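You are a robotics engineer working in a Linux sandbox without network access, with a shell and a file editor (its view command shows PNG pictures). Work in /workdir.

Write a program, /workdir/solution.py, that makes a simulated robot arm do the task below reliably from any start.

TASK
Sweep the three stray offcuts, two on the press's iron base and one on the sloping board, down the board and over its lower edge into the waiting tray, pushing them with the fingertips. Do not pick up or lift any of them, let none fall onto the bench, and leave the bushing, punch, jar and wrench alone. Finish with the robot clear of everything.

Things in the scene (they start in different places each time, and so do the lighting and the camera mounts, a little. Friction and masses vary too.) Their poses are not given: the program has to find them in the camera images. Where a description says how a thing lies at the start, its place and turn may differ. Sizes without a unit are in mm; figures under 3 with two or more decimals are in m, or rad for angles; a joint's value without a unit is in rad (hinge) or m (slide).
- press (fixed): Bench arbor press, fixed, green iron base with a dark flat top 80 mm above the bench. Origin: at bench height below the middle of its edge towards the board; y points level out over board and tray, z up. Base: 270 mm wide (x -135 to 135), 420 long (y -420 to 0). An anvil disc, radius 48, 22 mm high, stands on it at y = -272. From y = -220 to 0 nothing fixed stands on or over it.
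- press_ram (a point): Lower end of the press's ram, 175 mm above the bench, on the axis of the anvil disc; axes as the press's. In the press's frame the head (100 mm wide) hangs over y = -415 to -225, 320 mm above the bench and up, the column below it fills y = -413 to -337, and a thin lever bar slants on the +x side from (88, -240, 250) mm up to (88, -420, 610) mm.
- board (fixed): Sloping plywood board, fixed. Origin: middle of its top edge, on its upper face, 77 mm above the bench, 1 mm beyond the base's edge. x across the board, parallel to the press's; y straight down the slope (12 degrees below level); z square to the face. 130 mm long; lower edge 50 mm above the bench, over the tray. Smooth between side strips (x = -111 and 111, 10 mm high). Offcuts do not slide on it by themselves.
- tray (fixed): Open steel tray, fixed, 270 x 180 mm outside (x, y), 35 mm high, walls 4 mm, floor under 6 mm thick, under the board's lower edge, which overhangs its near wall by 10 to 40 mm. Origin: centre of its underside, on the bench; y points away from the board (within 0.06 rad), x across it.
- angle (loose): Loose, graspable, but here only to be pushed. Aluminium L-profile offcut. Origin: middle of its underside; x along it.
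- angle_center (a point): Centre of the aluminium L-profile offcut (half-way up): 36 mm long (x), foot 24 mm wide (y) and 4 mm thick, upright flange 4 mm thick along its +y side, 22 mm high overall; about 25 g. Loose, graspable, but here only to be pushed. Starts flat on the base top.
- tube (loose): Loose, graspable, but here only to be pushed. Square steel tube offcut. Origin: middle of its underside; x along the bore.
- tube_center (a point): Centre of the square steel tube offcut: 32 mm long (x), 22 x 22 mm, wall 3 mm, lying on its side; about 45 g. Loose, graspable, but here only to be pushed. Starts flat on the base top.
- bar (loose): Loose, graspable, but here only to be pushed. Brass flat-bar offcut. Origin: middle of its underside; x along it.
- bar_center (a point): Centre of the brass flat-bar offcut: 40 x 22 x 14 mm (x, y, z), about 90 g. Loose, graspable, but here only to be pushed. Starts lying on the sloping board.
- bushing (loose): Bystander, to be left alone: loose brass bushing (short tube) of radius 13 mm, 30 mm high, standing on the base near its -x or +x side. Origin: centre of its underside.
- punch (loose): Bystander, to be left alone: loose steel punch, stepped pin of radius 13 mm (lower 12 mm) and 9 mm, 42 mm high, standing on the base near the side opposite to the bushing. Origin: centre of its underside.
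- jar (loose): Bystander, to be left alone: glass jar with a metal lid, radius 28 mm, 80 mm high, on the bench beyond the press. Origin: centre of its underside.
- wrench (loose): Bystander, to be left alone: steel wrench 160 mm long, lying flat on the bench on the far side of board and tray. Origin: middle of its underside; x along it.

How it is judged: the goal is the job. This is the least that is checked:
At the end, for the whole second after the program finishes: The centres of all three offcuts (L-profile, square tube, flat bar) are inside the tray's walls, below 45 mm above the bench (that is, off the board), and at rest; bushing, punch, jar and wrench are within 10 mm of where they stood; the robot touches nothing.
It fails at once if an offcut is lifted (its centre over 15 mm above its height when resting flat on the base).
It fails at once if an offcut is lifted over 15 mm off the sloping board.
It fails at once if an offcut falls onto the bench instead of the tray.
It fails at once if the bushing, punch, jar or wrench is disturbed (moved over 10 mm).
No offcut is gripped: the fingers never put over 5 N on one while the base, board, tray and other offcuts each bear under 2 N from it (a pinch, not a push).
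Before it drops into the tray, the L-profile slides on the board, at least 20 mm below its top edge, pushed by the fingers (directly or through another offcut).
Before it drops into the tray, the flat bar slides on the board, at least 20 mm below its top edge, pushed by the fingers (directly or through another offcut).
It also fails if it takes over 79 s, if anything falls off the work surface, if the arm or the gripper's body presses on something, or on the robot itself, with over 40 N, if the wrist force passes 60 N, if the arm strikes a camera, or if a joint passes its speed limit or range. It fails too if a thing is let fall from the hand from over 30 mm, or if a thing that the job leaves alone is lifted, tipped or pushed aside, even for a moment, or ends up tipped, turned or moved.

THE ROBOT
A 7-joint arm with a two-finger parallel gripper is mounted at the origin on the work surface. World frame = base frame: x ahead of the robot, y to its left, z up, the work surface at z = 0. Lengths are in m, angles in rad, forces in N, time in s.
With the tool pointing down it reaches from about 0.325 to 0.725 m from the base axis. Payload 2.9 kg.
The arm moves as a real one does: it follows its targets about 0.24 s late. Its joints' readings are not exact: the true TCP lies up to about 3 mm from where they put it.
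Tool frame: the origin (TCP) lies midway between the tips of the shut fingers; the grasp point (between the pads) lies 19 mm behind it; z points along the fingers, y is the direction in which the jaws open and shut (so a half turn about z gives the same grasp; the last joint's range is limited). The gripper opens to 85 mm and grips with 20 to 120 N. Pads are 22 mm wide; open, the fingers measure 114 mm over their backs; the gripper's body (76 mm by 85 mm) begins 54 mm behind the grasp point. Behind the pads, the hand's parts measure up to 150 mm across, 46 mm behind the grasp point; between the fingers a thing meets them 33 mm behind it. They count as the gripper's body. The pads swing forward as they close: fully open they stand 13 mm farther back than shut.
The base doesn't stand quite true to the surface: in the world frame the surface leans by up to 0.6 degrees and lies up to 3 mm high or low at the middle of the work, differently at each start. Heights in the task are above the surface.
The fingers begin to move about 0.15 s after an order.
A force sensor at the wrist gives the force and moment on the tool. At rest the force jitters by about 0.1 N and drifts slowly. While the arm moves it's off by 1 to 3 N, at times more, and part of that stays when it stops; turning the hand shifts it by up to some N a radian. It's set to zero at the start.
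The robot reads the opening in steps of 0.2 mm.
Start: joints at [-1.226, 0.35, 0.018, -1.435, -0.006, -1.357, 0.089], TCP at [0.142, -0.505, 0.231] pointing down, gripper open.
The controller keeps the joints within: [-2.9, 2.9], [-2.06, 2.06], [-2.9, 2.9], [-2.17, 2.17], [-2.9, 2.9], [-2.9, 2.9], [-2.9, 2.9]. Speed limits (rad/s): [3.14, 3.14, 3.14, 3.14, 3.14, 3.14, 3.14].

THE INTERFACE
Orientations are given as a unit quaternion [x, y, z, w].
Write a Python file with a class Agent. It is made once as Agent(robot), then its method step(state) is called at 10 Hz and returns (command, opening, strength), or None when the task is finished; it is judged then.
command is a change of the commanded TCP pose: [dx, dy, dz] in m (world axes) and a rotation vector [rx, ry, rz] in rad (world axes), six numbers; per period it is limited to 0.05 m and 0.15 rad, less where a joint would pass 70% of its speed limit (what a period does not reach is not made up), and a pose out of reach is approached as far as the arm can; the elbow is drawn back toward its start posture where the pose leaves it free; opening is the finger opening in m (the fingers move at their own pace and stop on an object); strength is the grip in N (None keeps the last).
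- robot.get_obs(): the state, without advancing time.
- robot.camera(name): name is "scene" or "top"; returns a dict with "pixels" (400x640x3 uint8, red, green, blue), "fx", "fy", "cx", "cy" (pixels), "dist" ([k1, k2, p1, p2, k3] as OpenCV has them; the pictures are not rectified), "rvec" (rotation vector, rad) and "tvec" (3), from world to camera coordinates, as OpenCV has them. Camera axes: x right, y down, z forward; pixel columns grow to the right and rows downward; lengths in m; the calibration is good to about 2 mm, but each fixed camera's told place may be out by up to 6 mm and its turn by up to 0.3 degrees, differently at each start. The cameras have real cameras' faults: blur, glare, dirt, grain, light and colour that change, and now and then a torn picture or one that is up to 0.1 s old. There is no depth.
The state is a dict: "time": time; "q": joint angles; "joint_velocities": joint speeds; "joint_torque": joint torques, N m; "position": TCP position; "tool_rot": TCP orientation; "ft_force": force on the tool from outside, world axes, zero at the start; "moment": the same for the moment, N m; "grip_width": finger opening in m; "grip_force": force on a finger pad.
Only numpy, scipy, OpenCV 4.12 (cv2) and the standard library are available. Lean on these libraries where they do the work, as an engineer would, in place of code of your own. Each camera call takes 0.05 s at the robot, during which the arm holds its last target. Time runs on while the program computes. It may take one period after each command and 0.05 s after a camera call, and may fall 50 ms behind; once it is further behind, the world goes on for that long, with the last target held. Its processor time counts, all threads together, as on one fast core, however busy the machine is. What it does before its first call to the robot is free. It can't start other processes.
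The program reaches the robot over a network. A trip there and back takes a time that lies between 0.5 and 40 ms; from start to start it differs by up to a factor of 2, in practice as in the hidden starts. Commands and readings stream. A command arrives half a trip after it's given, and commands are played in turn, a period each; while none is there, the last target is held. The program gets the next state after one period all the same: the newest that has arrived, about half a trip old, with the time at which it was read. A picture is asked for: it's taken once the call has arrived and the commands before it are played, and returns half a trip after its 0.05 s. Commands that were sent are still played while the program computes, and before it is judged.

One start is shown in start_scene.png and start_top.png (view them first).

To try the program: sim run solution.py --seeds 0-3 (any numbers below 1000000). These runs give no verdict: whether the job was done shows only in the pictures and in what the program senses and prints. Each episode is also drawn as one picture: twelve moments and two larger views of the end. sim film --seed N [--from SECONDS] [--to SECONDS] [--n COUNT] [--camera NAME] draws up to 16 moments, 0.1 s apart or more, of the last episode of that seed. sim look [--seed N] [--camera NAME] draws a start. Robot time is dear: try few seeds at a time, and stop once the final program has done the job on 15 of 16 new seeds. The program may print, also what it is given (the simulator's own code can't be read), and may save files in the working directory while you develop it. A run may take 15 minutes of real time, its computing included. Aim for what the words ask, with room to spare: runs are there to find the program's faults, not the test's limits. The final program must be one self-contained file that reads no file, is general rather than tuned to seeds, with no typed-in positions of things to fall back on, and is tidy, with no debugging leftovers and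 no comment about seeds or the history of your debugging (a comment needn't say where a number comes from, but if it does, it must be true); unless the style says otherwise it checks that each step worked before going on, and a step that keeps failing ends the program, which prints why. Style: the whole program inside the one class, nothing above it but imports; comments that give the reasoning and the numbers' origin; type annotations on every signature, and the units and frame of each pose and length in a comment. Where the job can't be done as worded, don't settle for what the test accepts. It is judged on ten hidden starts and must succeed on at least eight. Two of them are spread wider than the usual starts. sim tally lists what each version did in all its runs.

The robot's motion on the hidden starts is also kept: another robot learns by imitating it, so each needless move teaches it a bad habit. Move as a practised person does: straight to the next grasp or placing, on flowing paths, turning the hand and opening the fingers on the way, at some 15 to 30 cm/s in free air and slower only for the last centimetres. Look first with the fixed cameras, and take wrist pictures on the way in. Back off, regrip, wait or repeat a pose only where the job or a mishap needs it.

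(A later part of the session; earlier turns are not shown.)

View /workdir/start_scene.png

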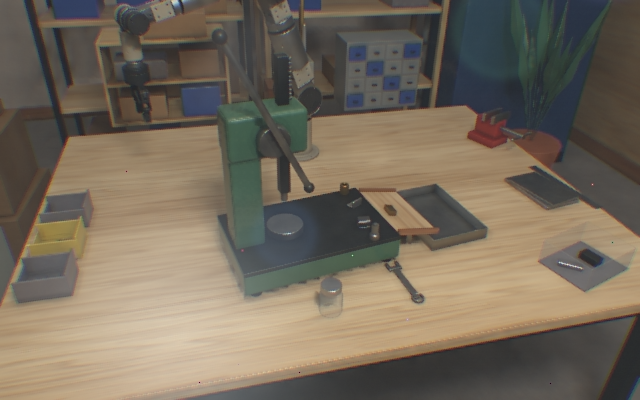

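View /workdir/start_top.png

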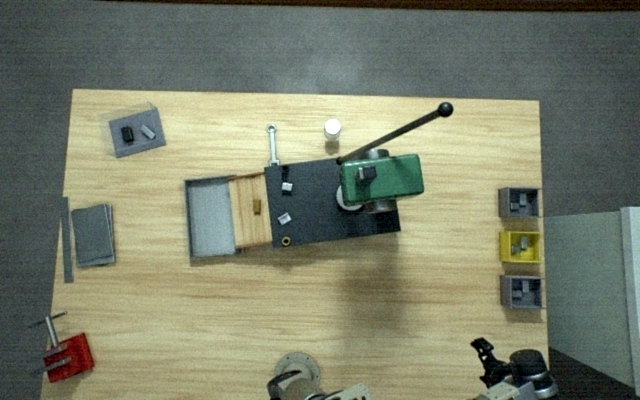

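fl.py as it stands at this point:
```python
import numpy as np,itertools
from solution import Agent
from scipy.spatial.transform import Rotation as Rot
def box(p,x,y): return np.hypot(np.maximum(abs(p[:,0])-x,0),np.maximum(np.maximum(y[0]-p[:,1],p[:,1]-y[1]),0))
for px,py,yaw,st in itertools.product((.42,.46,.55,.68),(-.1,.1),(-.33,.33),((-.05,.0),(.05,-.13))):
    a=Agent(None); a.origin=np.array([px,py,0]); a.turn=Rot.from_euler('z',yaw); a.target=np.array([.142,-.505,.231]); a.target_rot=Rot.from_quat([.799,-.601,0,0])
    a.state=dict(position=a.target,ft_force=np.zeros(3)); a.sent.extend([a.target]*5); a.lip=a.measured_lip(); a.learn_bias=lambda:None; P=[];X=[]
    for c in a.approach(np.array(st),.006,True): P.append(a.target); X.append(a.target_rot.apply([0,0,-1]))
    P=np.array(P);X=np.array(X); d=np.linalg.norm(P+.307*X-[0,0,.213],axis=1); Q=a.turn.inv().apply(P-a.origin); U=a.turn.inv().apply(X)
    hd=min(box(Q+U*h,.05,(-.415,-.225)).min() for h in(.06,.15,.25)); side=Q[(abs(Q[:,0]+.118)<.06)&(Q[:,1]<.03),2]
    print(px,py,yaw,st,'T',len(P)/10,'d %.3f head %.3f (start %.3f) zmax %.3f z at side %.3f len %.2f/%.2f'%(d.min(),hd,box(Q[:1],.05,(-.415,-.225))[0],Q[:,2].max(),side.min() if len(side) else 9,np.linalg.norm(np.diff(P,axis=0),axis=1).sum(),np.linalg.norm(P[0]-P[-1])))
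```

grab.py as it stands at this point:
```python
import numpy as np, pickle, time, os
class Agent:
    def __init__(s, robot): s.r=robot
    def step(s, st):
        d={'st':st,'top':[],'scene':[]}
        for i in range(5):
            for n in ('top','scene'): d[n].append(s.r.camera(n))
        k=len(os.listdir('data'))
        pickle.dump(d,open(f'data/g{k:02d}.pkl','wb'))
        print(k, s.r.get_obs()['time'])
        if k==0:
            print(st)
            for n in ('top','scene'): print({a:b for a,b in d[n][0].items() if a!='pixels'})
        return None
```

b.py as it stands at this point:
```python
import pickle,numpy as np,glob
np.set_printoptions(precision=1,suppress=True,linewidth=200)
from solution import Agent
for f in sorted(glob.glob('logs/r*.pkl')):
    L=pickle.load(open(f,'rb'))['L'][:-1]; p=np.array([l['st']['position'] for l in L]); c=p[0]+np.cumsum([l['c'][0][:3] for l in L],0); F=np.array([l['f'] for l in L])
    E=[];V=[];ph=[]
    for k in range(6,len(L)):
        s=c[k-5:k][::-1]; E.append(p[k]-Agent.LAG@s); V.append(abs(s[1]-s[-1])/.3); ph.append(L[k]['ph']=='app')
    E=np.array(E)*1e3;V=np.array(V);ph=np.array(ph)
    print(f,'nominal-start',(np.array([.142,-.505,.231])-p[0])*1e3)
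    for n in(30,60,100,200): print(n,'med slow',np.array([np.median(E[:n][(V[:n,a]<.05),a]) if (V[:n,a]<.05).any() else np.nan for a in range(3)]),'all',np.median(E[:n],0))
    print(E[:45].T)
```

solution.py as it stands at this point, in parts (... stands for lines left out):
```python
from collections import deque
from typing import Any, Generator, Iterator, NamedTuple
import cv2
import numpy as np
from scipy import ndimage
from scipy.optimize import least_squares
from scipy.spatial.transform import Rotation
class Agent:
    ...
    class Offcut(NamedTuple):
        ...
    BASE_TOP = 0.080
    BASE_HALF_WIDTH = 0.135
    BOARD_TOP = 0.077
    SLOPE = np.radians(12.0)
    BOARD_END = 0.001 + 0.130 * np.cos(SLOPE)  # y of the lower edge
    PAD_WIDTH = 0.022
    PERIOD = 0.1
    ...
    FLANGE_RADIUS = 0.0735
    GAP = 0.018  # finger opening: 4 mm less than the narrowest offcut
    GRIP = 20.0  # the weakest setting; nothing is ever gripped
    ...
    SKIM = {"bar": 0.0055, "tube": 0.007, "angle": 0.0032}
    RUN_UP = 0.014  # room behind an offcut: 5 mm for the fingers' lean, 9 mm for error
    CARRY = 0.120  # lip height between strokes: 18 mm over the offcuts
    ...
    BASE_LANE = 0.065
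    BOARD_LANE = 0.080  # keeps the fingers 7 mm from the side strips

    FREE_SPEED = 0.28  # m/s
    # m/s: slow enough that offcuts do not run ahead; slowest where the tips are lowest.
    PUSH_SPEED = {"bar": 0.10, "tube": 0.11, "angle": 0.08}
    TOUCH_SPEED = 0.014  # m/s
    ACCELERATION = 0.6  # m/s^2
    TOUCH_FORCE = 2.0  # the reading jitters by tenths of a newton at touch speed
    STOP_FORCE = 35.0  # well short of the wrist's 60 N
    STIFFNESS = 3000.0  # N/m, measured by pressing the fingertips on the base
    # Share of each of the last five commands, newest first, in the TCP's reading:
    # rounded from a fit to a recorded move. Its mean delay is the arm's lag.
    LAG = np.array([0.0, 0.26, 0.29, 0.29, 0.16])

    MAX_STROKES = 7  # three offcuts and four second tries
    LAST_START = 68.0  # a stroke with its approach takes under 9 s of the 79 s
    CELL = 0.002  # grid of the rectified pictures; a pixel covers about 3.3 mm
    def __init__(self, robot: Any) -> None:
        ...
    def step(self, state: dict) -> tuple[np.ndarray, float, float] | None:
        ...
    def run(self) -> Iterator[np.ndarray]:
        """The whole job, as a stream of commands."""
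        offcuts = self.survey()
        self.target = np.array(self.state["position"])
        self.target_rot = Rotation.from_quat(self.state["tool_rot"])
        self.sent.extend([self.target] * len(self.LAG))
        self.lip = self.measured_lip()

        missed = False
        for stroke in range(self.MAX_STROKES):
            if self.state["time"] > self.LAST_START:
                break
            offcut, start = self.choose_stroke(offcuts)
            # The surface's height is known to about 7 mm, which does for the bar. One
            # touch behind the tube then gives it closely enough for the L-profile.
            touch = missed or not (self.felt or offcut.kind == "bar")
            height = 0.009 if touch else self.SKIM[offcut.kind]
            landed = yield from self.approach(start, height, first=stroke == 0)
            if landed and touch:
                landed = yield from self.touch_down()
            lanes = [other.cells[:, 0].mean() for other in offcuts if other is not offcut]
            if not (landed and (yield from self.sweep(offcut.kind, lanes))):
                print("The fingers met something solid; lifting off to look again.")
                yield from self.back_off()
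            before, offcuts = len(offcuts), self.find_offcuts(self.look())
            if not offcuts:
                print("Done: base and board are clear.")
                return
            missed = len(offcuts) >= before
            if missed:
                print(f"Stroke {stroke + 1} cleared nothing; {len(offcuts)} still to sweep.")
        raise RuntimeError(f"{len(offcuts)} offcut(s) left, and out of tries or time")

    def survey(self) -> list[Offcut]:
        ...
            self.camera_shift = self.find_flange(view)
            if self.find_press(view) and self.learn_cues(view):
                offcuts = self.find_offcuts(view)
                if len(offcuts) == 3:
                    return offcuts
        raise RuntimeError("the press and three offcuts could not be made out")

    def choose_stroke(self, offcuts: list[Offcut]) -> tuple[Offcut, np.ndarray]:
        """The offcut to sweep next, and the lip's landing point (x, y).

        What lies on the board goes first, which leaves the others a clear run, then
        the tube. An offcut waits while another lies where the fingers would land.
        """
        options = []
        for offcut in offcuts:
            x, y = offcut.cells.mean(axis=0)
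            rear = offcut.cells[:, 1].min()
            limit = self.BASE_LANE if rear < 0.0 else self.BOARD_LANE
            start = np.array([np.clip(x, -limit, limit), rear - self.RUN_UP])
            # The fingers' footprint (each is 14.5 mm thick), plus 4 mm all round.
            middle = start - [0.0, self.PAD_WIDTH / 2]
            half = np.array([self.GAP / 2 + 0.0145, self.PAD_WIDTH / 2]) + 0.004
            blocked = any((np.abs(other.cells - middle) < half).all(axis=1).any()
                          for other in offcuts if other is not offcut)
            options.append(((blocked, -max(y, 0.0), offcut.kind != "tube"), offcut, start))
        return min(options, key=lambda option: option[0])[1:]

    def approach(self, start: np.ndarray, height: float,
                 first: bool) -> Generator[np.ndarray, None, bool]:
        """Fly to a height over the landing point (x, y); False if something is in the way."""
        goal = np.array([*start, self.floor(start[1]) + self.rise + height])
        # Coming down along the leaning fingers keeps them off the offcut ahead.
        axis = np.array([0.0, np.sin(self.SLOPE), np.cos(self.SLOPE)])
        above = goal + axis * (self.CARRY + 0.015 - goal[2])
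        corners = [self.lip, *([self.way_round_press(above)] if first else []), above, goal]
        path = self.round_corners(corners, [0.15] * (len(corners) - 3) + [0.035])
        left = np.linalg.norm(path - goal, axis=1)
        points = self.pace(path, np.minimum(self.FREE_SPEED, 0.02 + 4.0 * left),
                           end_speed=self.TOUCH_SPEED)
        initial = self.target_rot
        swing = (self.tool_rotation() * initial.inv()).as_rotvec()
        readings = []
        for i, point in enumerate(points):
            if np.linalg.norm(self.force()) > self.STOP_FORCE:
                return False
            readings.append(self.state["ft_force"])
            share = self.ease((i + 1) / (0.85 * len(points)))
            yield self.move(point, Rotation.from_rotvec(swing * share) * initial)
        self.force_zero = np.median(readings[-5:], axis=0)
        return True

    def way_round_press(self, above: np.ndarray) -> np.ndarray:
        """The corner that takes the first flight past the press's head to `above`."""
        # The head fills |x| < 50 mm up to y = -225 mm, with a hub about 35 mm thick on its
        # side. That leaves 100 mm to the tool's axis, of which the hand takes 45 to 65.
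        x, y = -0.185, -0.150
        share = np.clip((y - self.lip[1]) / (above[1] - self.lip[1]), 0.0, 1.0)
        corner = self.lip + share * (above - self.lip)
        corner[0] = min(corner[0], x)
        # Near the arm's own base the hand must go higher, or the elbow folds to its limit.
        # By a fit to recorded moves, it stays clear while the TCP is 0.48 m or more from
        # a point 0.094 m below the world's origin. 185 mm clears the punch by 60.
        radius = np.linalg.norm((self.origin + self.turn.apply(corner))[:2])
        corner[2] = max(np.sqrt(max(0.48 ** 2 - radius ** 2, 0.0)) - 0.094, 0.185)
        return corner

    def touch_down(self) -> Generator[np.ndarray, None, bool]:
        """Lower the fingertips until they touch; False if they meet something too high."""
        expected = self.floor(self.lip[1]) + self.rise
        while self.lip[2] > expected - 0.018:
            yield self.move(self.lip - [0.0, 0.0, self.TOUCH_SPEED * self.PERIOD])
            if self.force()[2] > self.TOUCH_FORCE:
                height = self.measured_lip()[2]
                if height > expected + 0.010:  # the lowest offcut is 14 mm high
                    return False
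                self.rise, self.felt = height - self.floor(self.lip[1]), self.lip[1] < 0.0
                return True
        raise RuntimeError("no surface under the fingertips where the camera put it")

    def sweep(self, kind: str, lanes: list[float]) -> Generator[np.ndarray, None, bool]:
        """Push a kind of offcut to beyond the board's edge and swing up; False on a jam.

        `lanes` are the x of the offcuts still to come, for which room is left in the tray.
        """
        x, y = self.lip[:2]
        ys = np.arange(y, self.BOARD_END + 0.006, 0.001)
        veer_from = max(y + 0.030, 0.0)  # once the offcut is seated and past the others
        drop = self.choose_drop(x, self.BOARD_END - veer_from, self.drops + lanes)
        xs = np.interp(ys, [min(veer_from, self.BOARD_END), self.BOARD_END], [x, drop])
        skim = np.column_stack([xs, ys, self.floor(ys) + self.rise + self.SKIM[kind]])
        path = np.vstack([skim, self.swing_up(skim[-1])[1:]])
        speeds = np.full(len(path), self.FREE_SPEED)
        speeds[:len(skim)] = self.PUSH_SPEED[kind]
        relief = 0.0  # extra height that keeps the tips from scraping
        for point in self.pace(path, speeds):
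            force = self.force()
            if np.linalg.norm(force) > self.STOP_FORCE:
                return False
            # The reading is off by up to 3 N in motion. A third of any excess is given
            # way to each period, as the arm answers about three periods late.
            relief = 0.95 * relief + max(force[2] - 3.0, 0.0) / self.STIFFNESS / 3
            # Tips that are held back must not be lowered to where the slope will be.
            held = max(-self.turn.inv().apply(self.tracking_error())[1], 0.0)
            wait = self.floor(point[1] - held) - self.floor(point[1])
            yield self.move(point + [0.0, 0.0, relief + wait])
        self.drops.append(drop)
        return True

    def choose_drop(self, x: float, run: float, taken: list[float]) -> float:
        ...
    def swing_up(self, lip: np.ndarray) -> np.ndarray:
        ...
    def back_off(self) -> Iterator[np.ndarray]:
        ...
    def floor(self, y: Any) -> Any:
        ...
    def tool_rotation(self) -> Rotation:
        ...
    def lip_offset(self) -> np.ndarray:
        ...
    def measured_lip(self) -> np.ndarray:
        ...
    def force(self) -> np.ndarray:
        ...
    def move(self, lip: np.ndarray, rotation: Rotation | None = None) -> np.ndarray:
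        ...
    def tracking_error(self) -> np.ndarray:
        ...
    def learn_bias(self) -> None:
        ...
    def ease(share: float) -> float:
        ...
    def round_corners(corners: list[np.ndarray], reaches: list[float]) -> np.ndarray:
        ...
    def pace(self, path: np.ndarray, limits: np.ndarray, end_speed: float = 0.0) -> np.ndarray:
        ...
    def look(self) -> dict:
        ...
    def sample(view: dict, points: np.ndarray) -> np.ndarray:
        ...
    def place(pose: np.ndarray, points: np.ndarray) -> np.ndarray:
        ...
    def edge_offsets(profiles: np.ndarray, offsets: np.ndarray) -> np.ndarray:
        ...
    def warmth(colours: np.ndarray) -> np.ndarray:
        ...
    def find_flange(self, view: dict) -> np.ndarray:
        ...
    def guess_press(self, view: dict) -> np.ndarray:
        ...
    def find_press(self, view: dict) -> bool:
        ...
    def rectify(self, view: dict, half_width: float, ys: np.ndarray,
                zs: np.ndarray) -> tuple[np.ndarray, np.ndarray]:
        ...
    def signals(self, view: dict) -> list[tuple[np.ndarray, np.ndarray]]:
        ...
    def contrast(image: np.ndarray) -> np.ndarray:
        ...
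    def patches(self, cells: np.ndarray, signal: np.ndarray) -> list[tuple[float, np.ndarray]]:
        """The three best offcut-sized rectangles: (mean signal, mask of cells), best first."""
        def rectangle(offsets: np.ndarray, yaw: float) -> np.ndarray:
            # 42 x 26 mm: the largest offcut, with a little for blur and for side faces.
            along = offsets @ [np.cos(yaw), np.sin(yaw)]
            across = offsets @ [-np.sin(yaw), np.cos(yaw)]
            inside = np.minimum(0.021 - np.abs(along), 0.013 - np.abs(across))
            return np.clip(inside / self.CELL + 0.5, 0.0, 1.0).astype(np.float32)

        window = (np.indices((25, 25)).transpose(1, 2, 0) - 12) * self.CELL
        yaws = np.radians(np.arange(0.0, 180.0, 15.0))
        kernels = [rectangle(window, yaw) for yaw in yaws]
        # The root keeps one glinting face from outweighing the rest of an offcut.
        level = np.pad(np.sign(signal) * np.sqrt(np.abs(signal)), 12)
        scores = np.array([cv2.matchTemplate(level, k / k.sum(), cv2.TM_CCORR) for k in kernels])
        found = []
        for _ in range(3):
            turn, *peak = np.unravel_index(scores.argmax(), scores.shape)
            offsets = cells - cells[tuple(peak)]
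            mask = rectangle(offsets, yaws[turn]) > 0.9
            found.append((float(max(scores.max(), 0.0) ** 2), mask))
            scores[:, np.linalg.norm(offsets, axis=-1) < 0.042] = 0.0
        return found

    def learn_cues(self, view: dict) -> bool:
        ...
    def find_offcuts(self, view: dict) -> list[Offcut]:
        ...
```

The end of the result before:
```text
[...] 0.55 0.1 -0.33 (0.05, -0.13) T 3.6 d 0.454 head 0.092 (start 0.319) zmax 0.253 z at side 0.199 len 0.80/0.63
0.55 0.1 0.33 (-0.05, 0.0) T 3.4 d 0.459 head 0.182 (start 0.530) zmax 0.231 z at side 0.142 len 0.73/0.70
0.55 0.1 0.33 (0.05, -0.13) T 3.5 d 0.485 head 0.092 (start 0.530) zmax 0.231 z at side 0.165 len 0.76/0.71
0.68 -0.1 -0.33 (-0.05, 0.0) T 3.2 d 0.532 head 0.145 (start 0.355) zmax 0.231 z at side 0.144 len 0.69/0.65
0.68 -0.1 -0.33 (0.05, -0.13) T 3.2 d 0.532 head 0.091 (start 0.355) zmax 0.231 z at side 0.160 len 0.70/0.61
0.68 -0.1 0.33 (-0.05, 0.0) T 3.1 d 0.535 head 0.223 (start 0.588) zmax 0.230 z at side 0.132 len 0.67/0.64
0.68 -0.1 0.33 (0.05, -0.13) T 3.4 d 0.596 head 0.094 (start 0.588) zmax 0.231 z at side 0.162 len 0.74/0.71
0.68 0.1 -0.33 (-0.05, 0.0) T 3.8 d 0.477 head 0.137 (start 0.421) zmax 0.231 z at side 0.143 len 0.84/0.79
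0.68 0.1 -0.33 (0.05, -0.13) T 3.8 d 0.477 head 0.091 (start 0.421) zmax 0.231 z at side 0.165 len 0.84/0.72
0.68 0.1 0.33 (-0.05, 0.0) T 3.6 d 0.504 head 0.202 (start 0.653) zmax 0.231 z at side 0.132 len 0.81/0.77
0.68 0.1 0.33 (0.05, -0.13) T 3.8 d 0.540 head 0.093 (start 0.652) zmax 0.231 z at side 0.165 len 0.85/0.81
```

```bash
cd /workdir; python3 - <<'E'
exec(open('ed.py').read())
between("    def way_round_press","    def touch_down",'''    def way_round_press(self, above: np.ndarray) -> list[np.ndarray]:
        """The corners that take the first flight past the press's head to `above`."""
        # The head fills |x| < 50 mm from y = -415 to -225 mm, with a hub about 35 mm thick
        # on its side. That leaves 100 mm to the tool's axis; the hand takes 45 to 65.
        side, front, back = -0.185, -0.150, -0.440

        def between(a: np.ndarray, b: np.ndarray, y: float) -> np.ndarray:
            return a + np.clip((y - a[1]) / (b[1] - a[1]), 0.0, 1.0) * (b - a)

        corners = [between(self.lip, above, front)]
        corners[0][0] = min(corners[0][0], side)
        behind = between(self.lip, corners[0], back)
        if self.lip[1] < back and behind[0] > side + 0.025:
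            corners.insert(0, np.array([side + 0.015, back, behind[2]]))
        # Near the arm's own base the hand must go higher, or the elbow folds to its limit.
        # By a fit to recorded moves, it stays clear while the TCP is 0.48 m or more from
        # a point 0.094 m below the world's origin. 0.2 m passes well over the punch.
        for corner in corners:
            radius = np.linalg.norm((self.origin + self.turn.apply(corner))[:2])
            corner[2] = max(np.sqrt(max(0.48 ** 2 - radius ** 2, 0.0)) - 0.094, 0.200, corner[2])
        return corners

''')
rep("*([self.way_round_press(above)] if first else [])","*(self.way_round_press(above) if first else [])")
rep("        above = goal + axis * (self.CARRY + 0.015 - goal[2])\n","        # The first flight crosses the base's side, where the bystanders reach to 122 mm.\n        above = goal + axis * (self.CARRY + (0.030 if first else 0.015) - goal[2])\n")
save()
E
python3 fl.py | head -18; cat solution.py dev_tail.py > dev.py; rm logs/r*; sim run dev.py --seeds 5,6,12,13,21,23 | grep -v drawn; python3 rep.py 6
```

View /workdir/pics/rep0.png

```text
0.42 -0.1 -0.33 (-0.05, 0.0) T 3.0 d 0.429 head 0.101 (start 0.102) zmax 0.280 z at side 0.172 len 0.62/0.49
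0.42 -0.1 -0.33 (0.05, -0.13) T 2.9 d 0.471 head 0.093 (start 0.102) zmax 0.280 z at side 0.230 len 0.61/0.40
0.42 -0.1 0.33 (-0.05, 0.0) T 2.6 d 0.402 head 0.179 (start 0.342) zmax 0.231 z at side 0.150 len 0.51/0.46
0.42 -0.1 0.33 (0.05, -0.13) T 2.7 d 0.506 head 0.092 (start 0.342) zmax 0.231 z at side 0.176 len 0.54/0.49
0.42 0.1 -0.33 (-0.05, 0.0) T 3.8 d 0.452 head 0.110 (start 0.246) zmax 0.326 z at side 0.175 len 0.85/0.67
0.42 0.1 -0.33 (0.05, -0.13) T 3.7 d 0.452 head 0.094 (start 0.246) zmax 0.326 z at side 0.232 len 0.84/0.55
0.42 0.1 0.33 (-0.05, 0.0) T 3.3 d 0.419 head 0.153 (start 0.412) zmax 0.263 z at side 0.154 len 0.71/0.64
0.42 0.1 0.33 (0.05, -0.13) T 3.3 d 0.464 head 0.093 (start 0.412) zmax 0.262 z at side 0.208 len 0.73/0.63
0.46 -0.1 -0.33 (-0.05, 0.0) T 2.9 d 0.462 head 0.123 (start 0.138) zmax 0.266 z at side 0.155 len 0.61/0.51
0.46 -0.1 -0.33 (0.05, -0.13) T 2.9 d 0.481 head 0.092 (start 0.138) zmax 0.266 z at side 0.222 len 0.60/0.43
0.46 -0.1 0.33 (-0.05, 0.0) T 2.6 d 0.438 head 0.190 (start 0.380) zmax 0.231 z at side 0.152 len 0.53/0.49
0.46 -0.1 0.33 (0.05, -0.13) T 2.8 d 0.527 head 0.092 (start 0.380) zmax 0.231 z at side 0.176 len 0.57/0.52
0.46 0.1 -0.33 (-0.05, 0.0) T 3.7 d 0.453 head 0.116 (start 0.264) zmax 0.308 z at side 0.176 len 0.83/0.68
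0.46 0.1 -0.33 (0.05, -0.13) T 3.7 d 0.453 head 0.094 (start 0.264) zmax 0.308 z at side 0.232 len 0.83/0.57
0.46 0.1 0.33 (-0.05, 0.0) T 3.3 d 0.451 head 0.163 (start 0.448) zmax 0.247 z at side 0.154 len 0.72/0.65
0.46 0.1 0.33 (0.05, -0.13) T 3.3 d 0.465 head 0.093 (start 0.448) zmax 0.236 z at side 0.195 len 0.73/0.65
0.55 -0.1 -0.33 (-0.05, 0.0) T 3.0 d 0.479 head 0.136 (start 0.226) zmax 0.231 z at side 0.151 len 0.62/0.56
0.55 -0.1 -0.33 (0.05, -0.13) T 3.0 d 0.485 head 0.092 (start 0.226) zmax 0.231 z at side 0.180 len 0.62/0.50
seed 5: ran (18.86 s)
  peaks (forces smoothed over 0.04 s; joint_speed as a share of its limit): {'wrist_N': 12.03, 'joint_speed': 0.35}
  printed:
    t=0.0 [('angle', 52.0, -70.0), ('tube', -52.0, -68.0), ('bar', 6.0, 48.0)] start bar [ 6. 16.]
    t=5.4 [('angle', 52.0, -70.0), ('tube', -52.0, -68.0)] start tube [ -52. -104.]
    t=11.4 [('angle', 52.0, -70.0)] start angle [  52. -106.]
    Done: base and board are clear.
    log 5133_392 press [ 0.513 -0.039  0.   ] -0.11
seed 6: ran (19.58 s)
  peaks (forces smoothed over 0.04 s; joint_speed as a share of its limit): {'wrist_N': 16.47, 'joint_speed': 0.35}
  printed:
    t=0.0 [('angle', 52.0, -92.0), ('tube', -32.0, -94.0), ('bar', 14.0, 42.0)] start bar [14. 16.]
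    t=5.8 [('angle', 52.0, -92.0), ('tube', -32.0, -94.0)] start tube [ -32. -130.]
    t=11.8 [('angle', 52.0, -92.0)] start angle [  52. -128.]
    Done: base and board are clear.
    log 4597_641 press [0.46  0.064 0.   ] -0.06
seed 12: ran (19.11 s, 0.17 s of it while the program computed)
  peaks (forces smoothed over 0.04 s; joint_speed as a share of its limit): {'wrist_N': 7.52, 'joint_speed': 0.35}
  printed:
    t=0.0 [('angle', -42.0, -88.0), ('tube', 42.0, -68.0), ('bar', 16.0, 80.0)] start bar [16. 44.]
    t=5.7 [('angle', -42.0, -88.0), ('tube', 42.0, -68.0)] start tube [  42. -102.]
    t=11.5 [('angle', -42.0, -88.0)] start angle [ -42. -120.]
    Done: base and board are clear.
    log 5983_399 press [0.598 0.04  0.   ] -0.16
seed 13: ran (18.85 s)
  peaks (forces smoothed over 0.04 s; joint_speed as a share of its limit): {'wrist_N': 7.16, 'joint_speed': 0.32}
  printed:
    t=0.0 [('angle', 40.0, -64.0), ('tube', -30.0, -90.0), ('bar', -26.0, 76.0)] start bar [-26.  40.]
    t=5.5 [('angle', 40.0, -64.0), ('tube', -30.0, -90.0)] start tube [ -30. -126.]
    t=11.6 [('angle', 40.0, -64.0)] start angle [  40. -100.]
    Done: base and board are clear.
    log 6392_38 press [0.639 0.004 0.   ] -0.12
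seed 21: ran (19.67 s, 0.13 s of it while the program computed)
  peaks (forces smoothed over 0.04 s; joint_speed as a share of its limit): {'wrist_N': 3.96, 'joint_speed': 0.29}
  printed:
    t=0.0 [('tube', 62.0, -94.0), ('angle', -34.0, -92.0), ('bar', 34.0, 60.0)] start bar [34. 30.]
    t=5.9 [('tube', 62.0, -94.0), ('angle', -34.0, -92.0)] start tube [  62. -126.]
    t=11.9 [('angle', -34.0, -92.0)] start angle [ -34. -128.]
    Done: base and board are clear.
    log 6268_611 press [0.627 0.061 0.   ] 0.04
seed 23: ran (18.98 s, 0.05 s of it while the program computed)
  peaks (forces smoothed over 0.04 s; joint_speed as a share of its limit): {'wrist_N': 8.79, 'joint_speed': 0.35}
  printed:
    t=0.0 [('angle', 38.0, -64.0), ('tube', -46.0, -92.0), ('bar', -50.0, 68.0)] start bar [-50.  32.]
    t=5.7 [('angle', 38.0, -64.0), ('tube', -46.0, -92.0)] start tube [ -46. -128.]
    t=11.8 [('angle', 38.0, -64.0)] start angle [  38. -100.]
    Done: base and board are clear.
    log 6266_597 press [0.627 0.06  0.   ] -0.2
6 run
```

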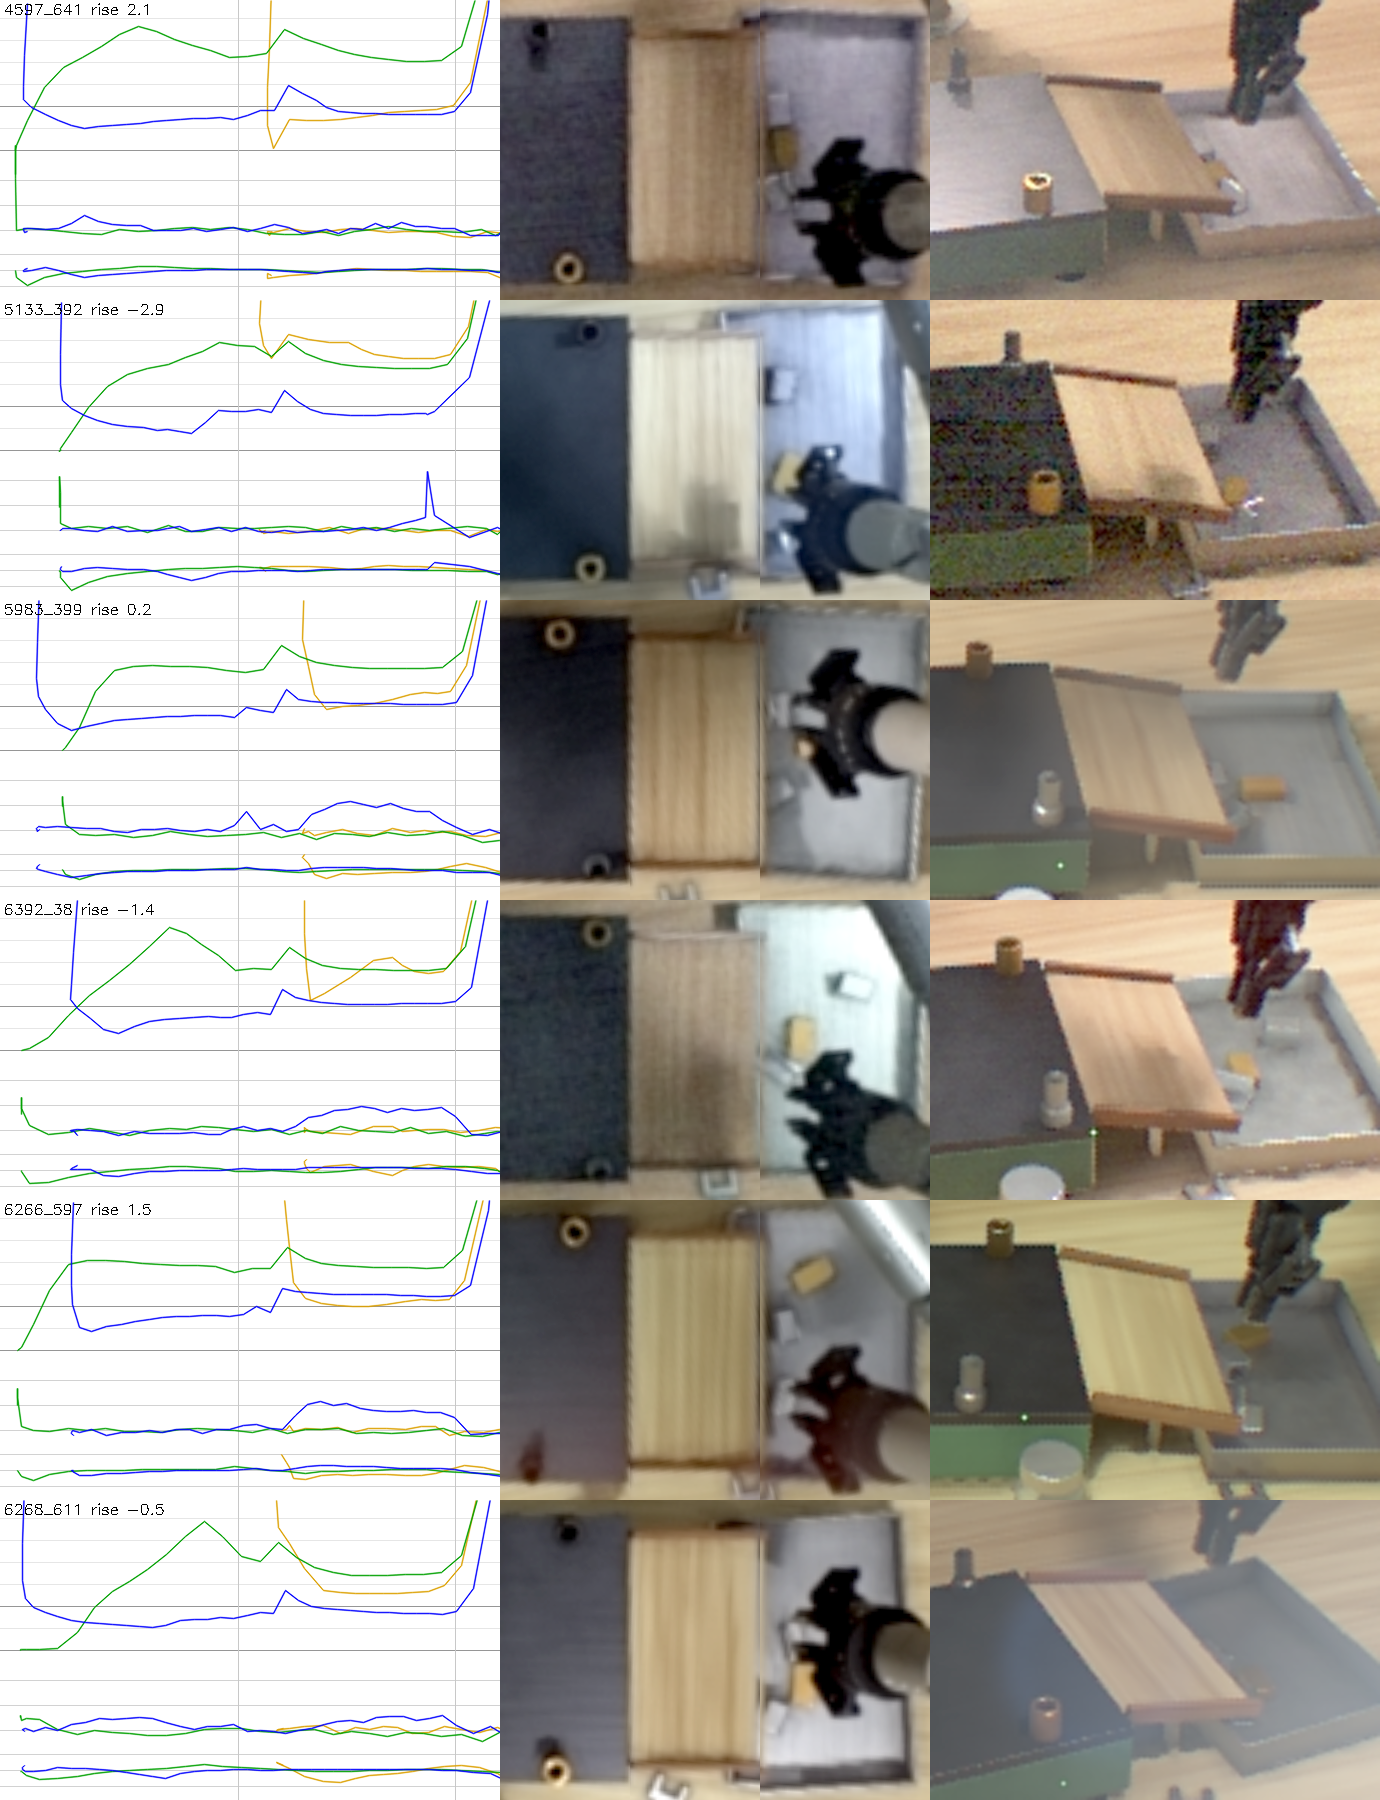

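```bash
cd /workdir; python3 - <<'E'
exec(open('ed.py').read())
rep('''        scores = np.array([cv2.matchTemplate(level, k / k.sum(), cv2.TM_CCORR) for k in kernels])
''','''        # An offcut that hangs over the map's end is partly let off the share it is missing.
        valid = np.pad(np.ones_like(signal), 12)
        scores = np.array([cv2.matchTemplate(level, k, cv2.TM_CCORR)
                           / np.sqrt(cv2.matchTemplate(valid, k, cv2.TM_CCORR) * k.sum())
                           for k in kernels])
''')
rep("TOUCH_FORCE = 2.0  # the reading jitters by tenths of a newton at touch speed","TOUCH_FORCE = 2.5  # at touch speed the reading wanders by about 1 N")
rep('''            lanes = [other.cells[:, 0].mean() for other in offcuts if other is not offcut]
            if not (landed and (yield from self.sweep(offcut.kind, lanes))):''','''            waiting = [other for other in offcuts if other is not offcut]
            if not (landed and (yield from self.sweep(offcut.kind, waiting))):''')
rep('''            before, offcuts = len(offcuts), self.find_offcuts(self.look())
''','''            offcuts = self.recount(waiting, start)
''')
rep("missed = len(offcuts) >= before","missed = len(offcuts) > len(waiting)")
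rep('''    def choose_stroke(''','''    def recount(self, waiting: list[Offcut], start: np.ndarray) -> list[Offcut]:
        """The offcuts left after a stroke from start (x, y) that was not meant for `waiting`.

        One that lay out of the stroke's way is still there, even if glare now hides it.
        """
        offcuts = self.find_offcuts(self.look())
        for old in waiting:
            spot = old.cells.mean(axis=0)
            in_way = abs(spot[0] - start[0]) < 0.045 and spot[1] > start[1]
            seen = any(np.linalg.norm(new.cells.mean(axis=0) - spot) < 0.040 for new in offcuts)
            if not (in_way or seen):
                offcuts.append(old)
        return offcuts

    def choose_stroke(''')
rep("def sweep(self, kind: str, lanes: list[float])","def sweep(self, kind: str, waiting: list[Offcut])")
rep("`lanes` are the x of the offcuts still to come, for which room is left in the tray.","Room is left in the tray for the offcuts that are still waiting.")
rep("        drop = self.choose_drop(","        lanes = [other.cells[:, 0].mean() for other in waiting]\n        drop = self.choose_drop(")
save()
E
cat > mg.py <<'E'
import pickle,numpy as np,glob,os
from solution import Agent
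for f in sorted(glob.glob('logs/r*.pkl'),key=os.path.getmtime):
    d=pickle.load(open(f,'rb')); a=Agent(None); V=[{**v,'pixels':v['pixels'].astype(np.float32)} for _,v in d['V']]
    a.camera_shift=a.find_flange(V[0]); a.find_press(V[0]); a.learn_cues(V[0]); out=[]
    for v in V[1:]: out.append(' | '.join(' '.join('%.2f'%(x[0]/l) for x in a.patches(c,s-cl)[:n]) for (c,s),(l,cl),n in zip(a.signals(v),a.cues,(3,1,1))))
    t=[l['f'][2] for l in d['L'] if l['ph']=='touch']
    print(f[6:-4],'   ##  '.join(out),' pre-touch max %.1f n %d'%(max(t[:-1]),len(t)))
E
python3 mg.py; sim run grab.py --seeds 24-59 | tail -1; python3 tv.py | tail -37 | cut -c1-190
```

```text
4597_641 3.04 2.67 0.07 | 0.08 | 0.08   ##  3.03 0.04 0.03 | 0.13 | 0.10   ##  0.09 0.05 0.04 | 0.19 | 0.13  pre-touch max -0.0 n 8
5133_392 4.04 2.19 0.14 | 0.10 | 0.04   ##  4.66 0.18 0.12 | 0.16 | 0.11   ##  0.12 0.11 0.09 | 0.09 | 0.10  pre-touch max 0.5 n 11
5983_399 3.48 2.51 0.01 | 0.09 | 0.09   ##  3.56 0.06 0.02 | 0.05 | 0.11   ##  0.06 0.06 0.02 | 0.11 | 0.13  pre-touch max -0.8 n 9
6392_38 2.97 2.74 0.06 | 0.40 | 0.35   ##  3.08 0.06 0.05 | 0.30 | 0.28   ##  0.10 0.07 0.05 | 0.42 | 0.17  pre-touch max 0.3 n 10
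6266_597 3.88 2.62 0.02 | 0.11 | 0.02   ##  3.89 0.10 0.03 | 0.05 | 0.04   ##  0.10 0.05 0.04 | 0.03 | 0.03  pre-touch max -0.2 n 8
6268_611 2.79 2.63 0.03 | 0.11 | 0.03   ##  2.63 0.15 0.11 | 0.04 | 0.07   ##  0.15 0.14 0.08 | 0.05 | 0.03  pre-touch max -0.3 n 9
36 run
24 True 3 [ 0.62 -0.01  0.  ] [-5.6  6.7] [(-45, -37), (48, -93), (12, 50)] ['74.6 51 1.86', '0.242 0.029 0.022', '0.045 0.031 0.019'] 0.23 0.05
25 True 3 [ 0.55  0.   -0.09] [ 6.2 -5.1] [(40, -49), (-51, -43), (12, 78)] ['59.7 47.3 2.68', '0.399 0.015 0.011', '0.033 0.028 0.017'] 0.24 0.05
26 True 3 [ 0.55 -0.08 -0.06] [-3.1 -2.4] [(46, -59), (-25, -73), (-17, 48)] ['45.9 41.8 4.2', '0.258 0.031 0.01', '0.012 0.009 0.009'] 0.08 0.05
27 True 3 [0.5  0.03 0.1 ] [-2.2  3.1] [(32, -61), (-49, -35), (-25, 80)] ['86.6 39 5.11', '0.264 0.013 0.011', '0.016 0.01 0.006'] 0.09 0.05
28 True 3 [ 0.49 -0.15  0.06] [-2.9  1.1] [(50, -47), (-27, -61), (12, 81)] ['68.4 41.5 2.13', '0.374 0.01 0.009', '0.017 0.015 0.011'] 0.08 0.05
29 True 3 [ 0.47  0.09 -0.11] [-0.3 -0.1] [(32, -43), (-35, -33), (42, 46)] ['64.3 36.8 1.81', '0.302 0.022 0.012', '0.031 0.027 0.01'] 0.07 0.05
30 True 3 [0.57 0.02 0.05] [-2.4 -4.4] [(-37, -39), (52, -57), (-33, 64)] ['56.6 44.2 3.2', '0.459 0.022 0.014', '0.041 0.025 0.006'] 0.08 0.05
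31 True 3 [ 0.57 -0.15 -0.02] [8.8 2.1] [(26, -79), (-27, -51), (38, 62)] ['53.9 47.5 3.03', '0.292 0.011 0.008', '0.013 0.008 0.006'] 0.08 0.05
32 True 3 [ 0.63 -0.09 -0.09] [-3.4  8.2] [(-41, -57), (46, -69), (8, 76)] ['55.8 37.7 2.23', '0.247 0.024 0.018', '0.028 0.011 0.01'] 0.08 0.05
33 True 3 [ 0.59  0.03 -0.13] [-3.4  1.5] [(-59, -87), (52, -45), (-9, 38)] ['80.6 40.7 2.8', '0.368 0.005 0.003', '0.008 0.004 0.003'] 0.07 0.05
34 True 3 [0.49 0.02 0.07] [ 0.1 -5.9] [(-35, -49), (62, -41), (-43, 58)] ['94.1 45.3 3.48', '0.431 0.021 0.018', '0.012 0.007 0.007'] 0.08 0.05
35 True 3 [0.48 0.01 0.22] [-1.6  0.9] [(26, -93), (-55, -37), (18, 44)] ['65.4 30.1 3.35', '0.355 0.006 0.006', '0.019 0.007 0.006'] 0.08 0.05
36 True 3 [ 0.55  0.08 -0.05] [-1.7 -3. ] [(38, -83), (-43, -55), (40, 66)] ['44.2 42.5 2.98', '0.217 0.018 0.008', '0.023 0.012 0.006'] 0.08 0.05
37 True 3 [0.54 0.07 0.1 ] [ 2.7 -1.8] [(-35, -79), (32, -75), (-1, 44)] ['116 50.9 3.22', '0.042 0.014 0.014', '0.164 0.045 0.006'] 0.08 0.05
38 True 3 [0.56 0.06 0.07] [5.2 3. ] [(-55, -49), (44, -71), (-1, 66)] ['68.4 46.3 3.52', '0.375 0.02 0.014', '0.023 0.011 0.011'] 0.08 0.05
39 True 3 [ 0.57 -0.11 -0.09] [ 2.8 -3.2] [(42, -61), (-35, -85), (38, 48)] ['43.2 19 4.4', '0.098 0.026 0.011', '0.021 0.012 0.009'] 0.08 0.06
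40 True 3 [ 0.6  -0.07 -0.09] [-7.3 -2.1] [(-47, -85), (52, -57), (10, 46)] ['87 38.8 1.22', '0.257 0.009 0.009', '0.014 0.006 0.004'] 0.08 0.06
41 True 3 [0.6  0.1  0.17] [-4.8  4.1] [(-31, -75), (62, -41), (-23, 64)] ['78.4 37.3 2.29', '0.079 0.003 0.002', '0.012 0.011 0.007'] 0.08 0.05
42 True 3 [0.46 0.05 0.1 ] [ 1.2 -1.4] [(34, -61), (-25, -57), (24, 54)] ['58.6 24 1.64', '0.312 0.01 0.009', '0.022 0.01 0.008'] 0.08 0.05
43 True 3 [ 0.46 -0.02  0.17] [-4.5  0. ] [(-29, -77), (24, -75), (0, 78)] ['73.5 30.4 3.95', '0.246 0.018 0.007', '0.013 0.012 0.008'] 0.08 0.05
44 True 3 [0.61 0.07 0.24] [ 6.2 -0. ] [(26, -47), (-43, -37), (-35, 74)] ['66.3 58.5 2.47', '0.169 0.012 0.011', '0.022 0.017 0.012'] 0.08 0.05
45 True 3 [0.54 0.07 0.16] [ 3.  -4.9] [(40, -45), (-29, -49), (-41, 41)] ['112 56.8 2.49', '0.29 0.012 0.008', '0.024 0.024 0.014'] 0.08 0.05
46 True 3 [ 0.58 -0.13  0.06] [ 3.3 -3. ] [(50, -89), (-43, -47), (-21, 76)] ['49 33.8 2.92', '0.338 0.009 0.006', '0.008 0.007 0.006'] 0.08 0.05
47 True 3 [ 0.55  0.   -0.03] [4.2 8.8] [(-53, -83), (50, -53), (44, 54)] ['37.4 36 1.51', '0.232 0.007 0.006', '0.038 0.033 0.009'] 0.09 0.06
48 True 3 [ 0.58 -0.09  0.09] [ 6.3 -1.7] [(38, -53), (-55, -65), (-49, 68)] ['60.1 50.3 1.45', '0.279 0.016 0.009', '0.015 0.007 0.006'] 0.08 0.05
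49 True 3 [0.56 0.09 0.06] [2.1 2.5] [(44, -93), (-35, -71), (32, 52)] ['104 53.5 2.28', '0.309 0.03 0.014', '0.027 0.008 0.006'] 0.08 0.05
50 True 3 [0.58 0.1  0.24] [-6.3 -8. ] [(-47, -75), (58, -59), (-7, 56)] ['63.7 37.7 2.1', '0.534 0.02 0.008', '0.018 0.014 0.009'] 0.08 0.05
51 True 3 [0.54 0.   0.24] [-0.8  9.5] [(-59, -43), (58, -65), (-37, 50)] ['41.6 36.2 0.861', '0.251 0.04 0.022', '0.017 0.012 0.009'] 0.08 0.05
52 True 3 [ 0.52 -0.07  0.07] [ 0.7 -6.6] [(-49, -83), (34, -47), (6, 72)] ['59.9 58 3.57', '0.458 0.034 0.027', '0.03 0.026 0.024'] 0.11 0.06
53 True 3 [ 0.52 -0.1   0.22] [-0.7 -8.2] [(-47, -57), (54, -41), (-11, 38)] ['70.6 40.5 8.52', '0.321 0.022 0.01', '0.011 0.008 0.004'] 0.15 0.06
54 True 3 [ 0.59 -0.06  0.04] [ 1.7 -6.6] [(-35, -85), (38, -45), (18, 76)] ['86.1 80.7 2.88', '0.298 0.016 0.007', '0.032 0.01 0.006'] 0.09 0.05
55 True 3 [ 0.56  0.1  -0.01] [-10.2   3.8] [(-53, -57), (56, -49), (2, 52)] ['66.9 36.7 1.42', '0.267 0.007 0.005', '0.016 0.008 0.003'] 0.11 0.06
56 True 3 [0.5  0.02 0.11] [ 3.4 -3.6] [(58, -71), (-41, -39), (-13, 58)] ['101 74.9 4.07', '0.259 0.018 0.014', '0.034 0.021 0.009'] 0.17 0.06
57 True 3 [ 0.49  0.01 -0.08] [3.3 3.6] [(46, -89), (-45, -37), (-13, 70)] ['60.1 42 1.38', '0.285 0.02 0.014', '0.023 0.014 0.011'] 0.10 0.05
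58 True 3 [ 0.54  0.1  -0.14] [0. 0.] [(44, -39), (-49, -35), (4, 36)] ['102 53.2 2.69', '0.42 0.009 0.006', '0.014 0.01 0.005'] 0.19 0.06
59 True 3 [ 0.5  -0.11 -0.06] [-0.3 -1.5] [(-33, -87), (30, -81), (-31, 40)] ['54.5 31.5 1.87', '0.225 0.009 0.006', '0.024 0.018 0.01'] 0.14 0.05
[-1.99288792  0.02681917 -0.02832773  0.3004957 ] [8.55740844 6.04373841 3.95070321 4.26564649] [8.73555427 3.83878419]
```

View /workdir/pics/r24.png

View /workdir/pics/r48.png

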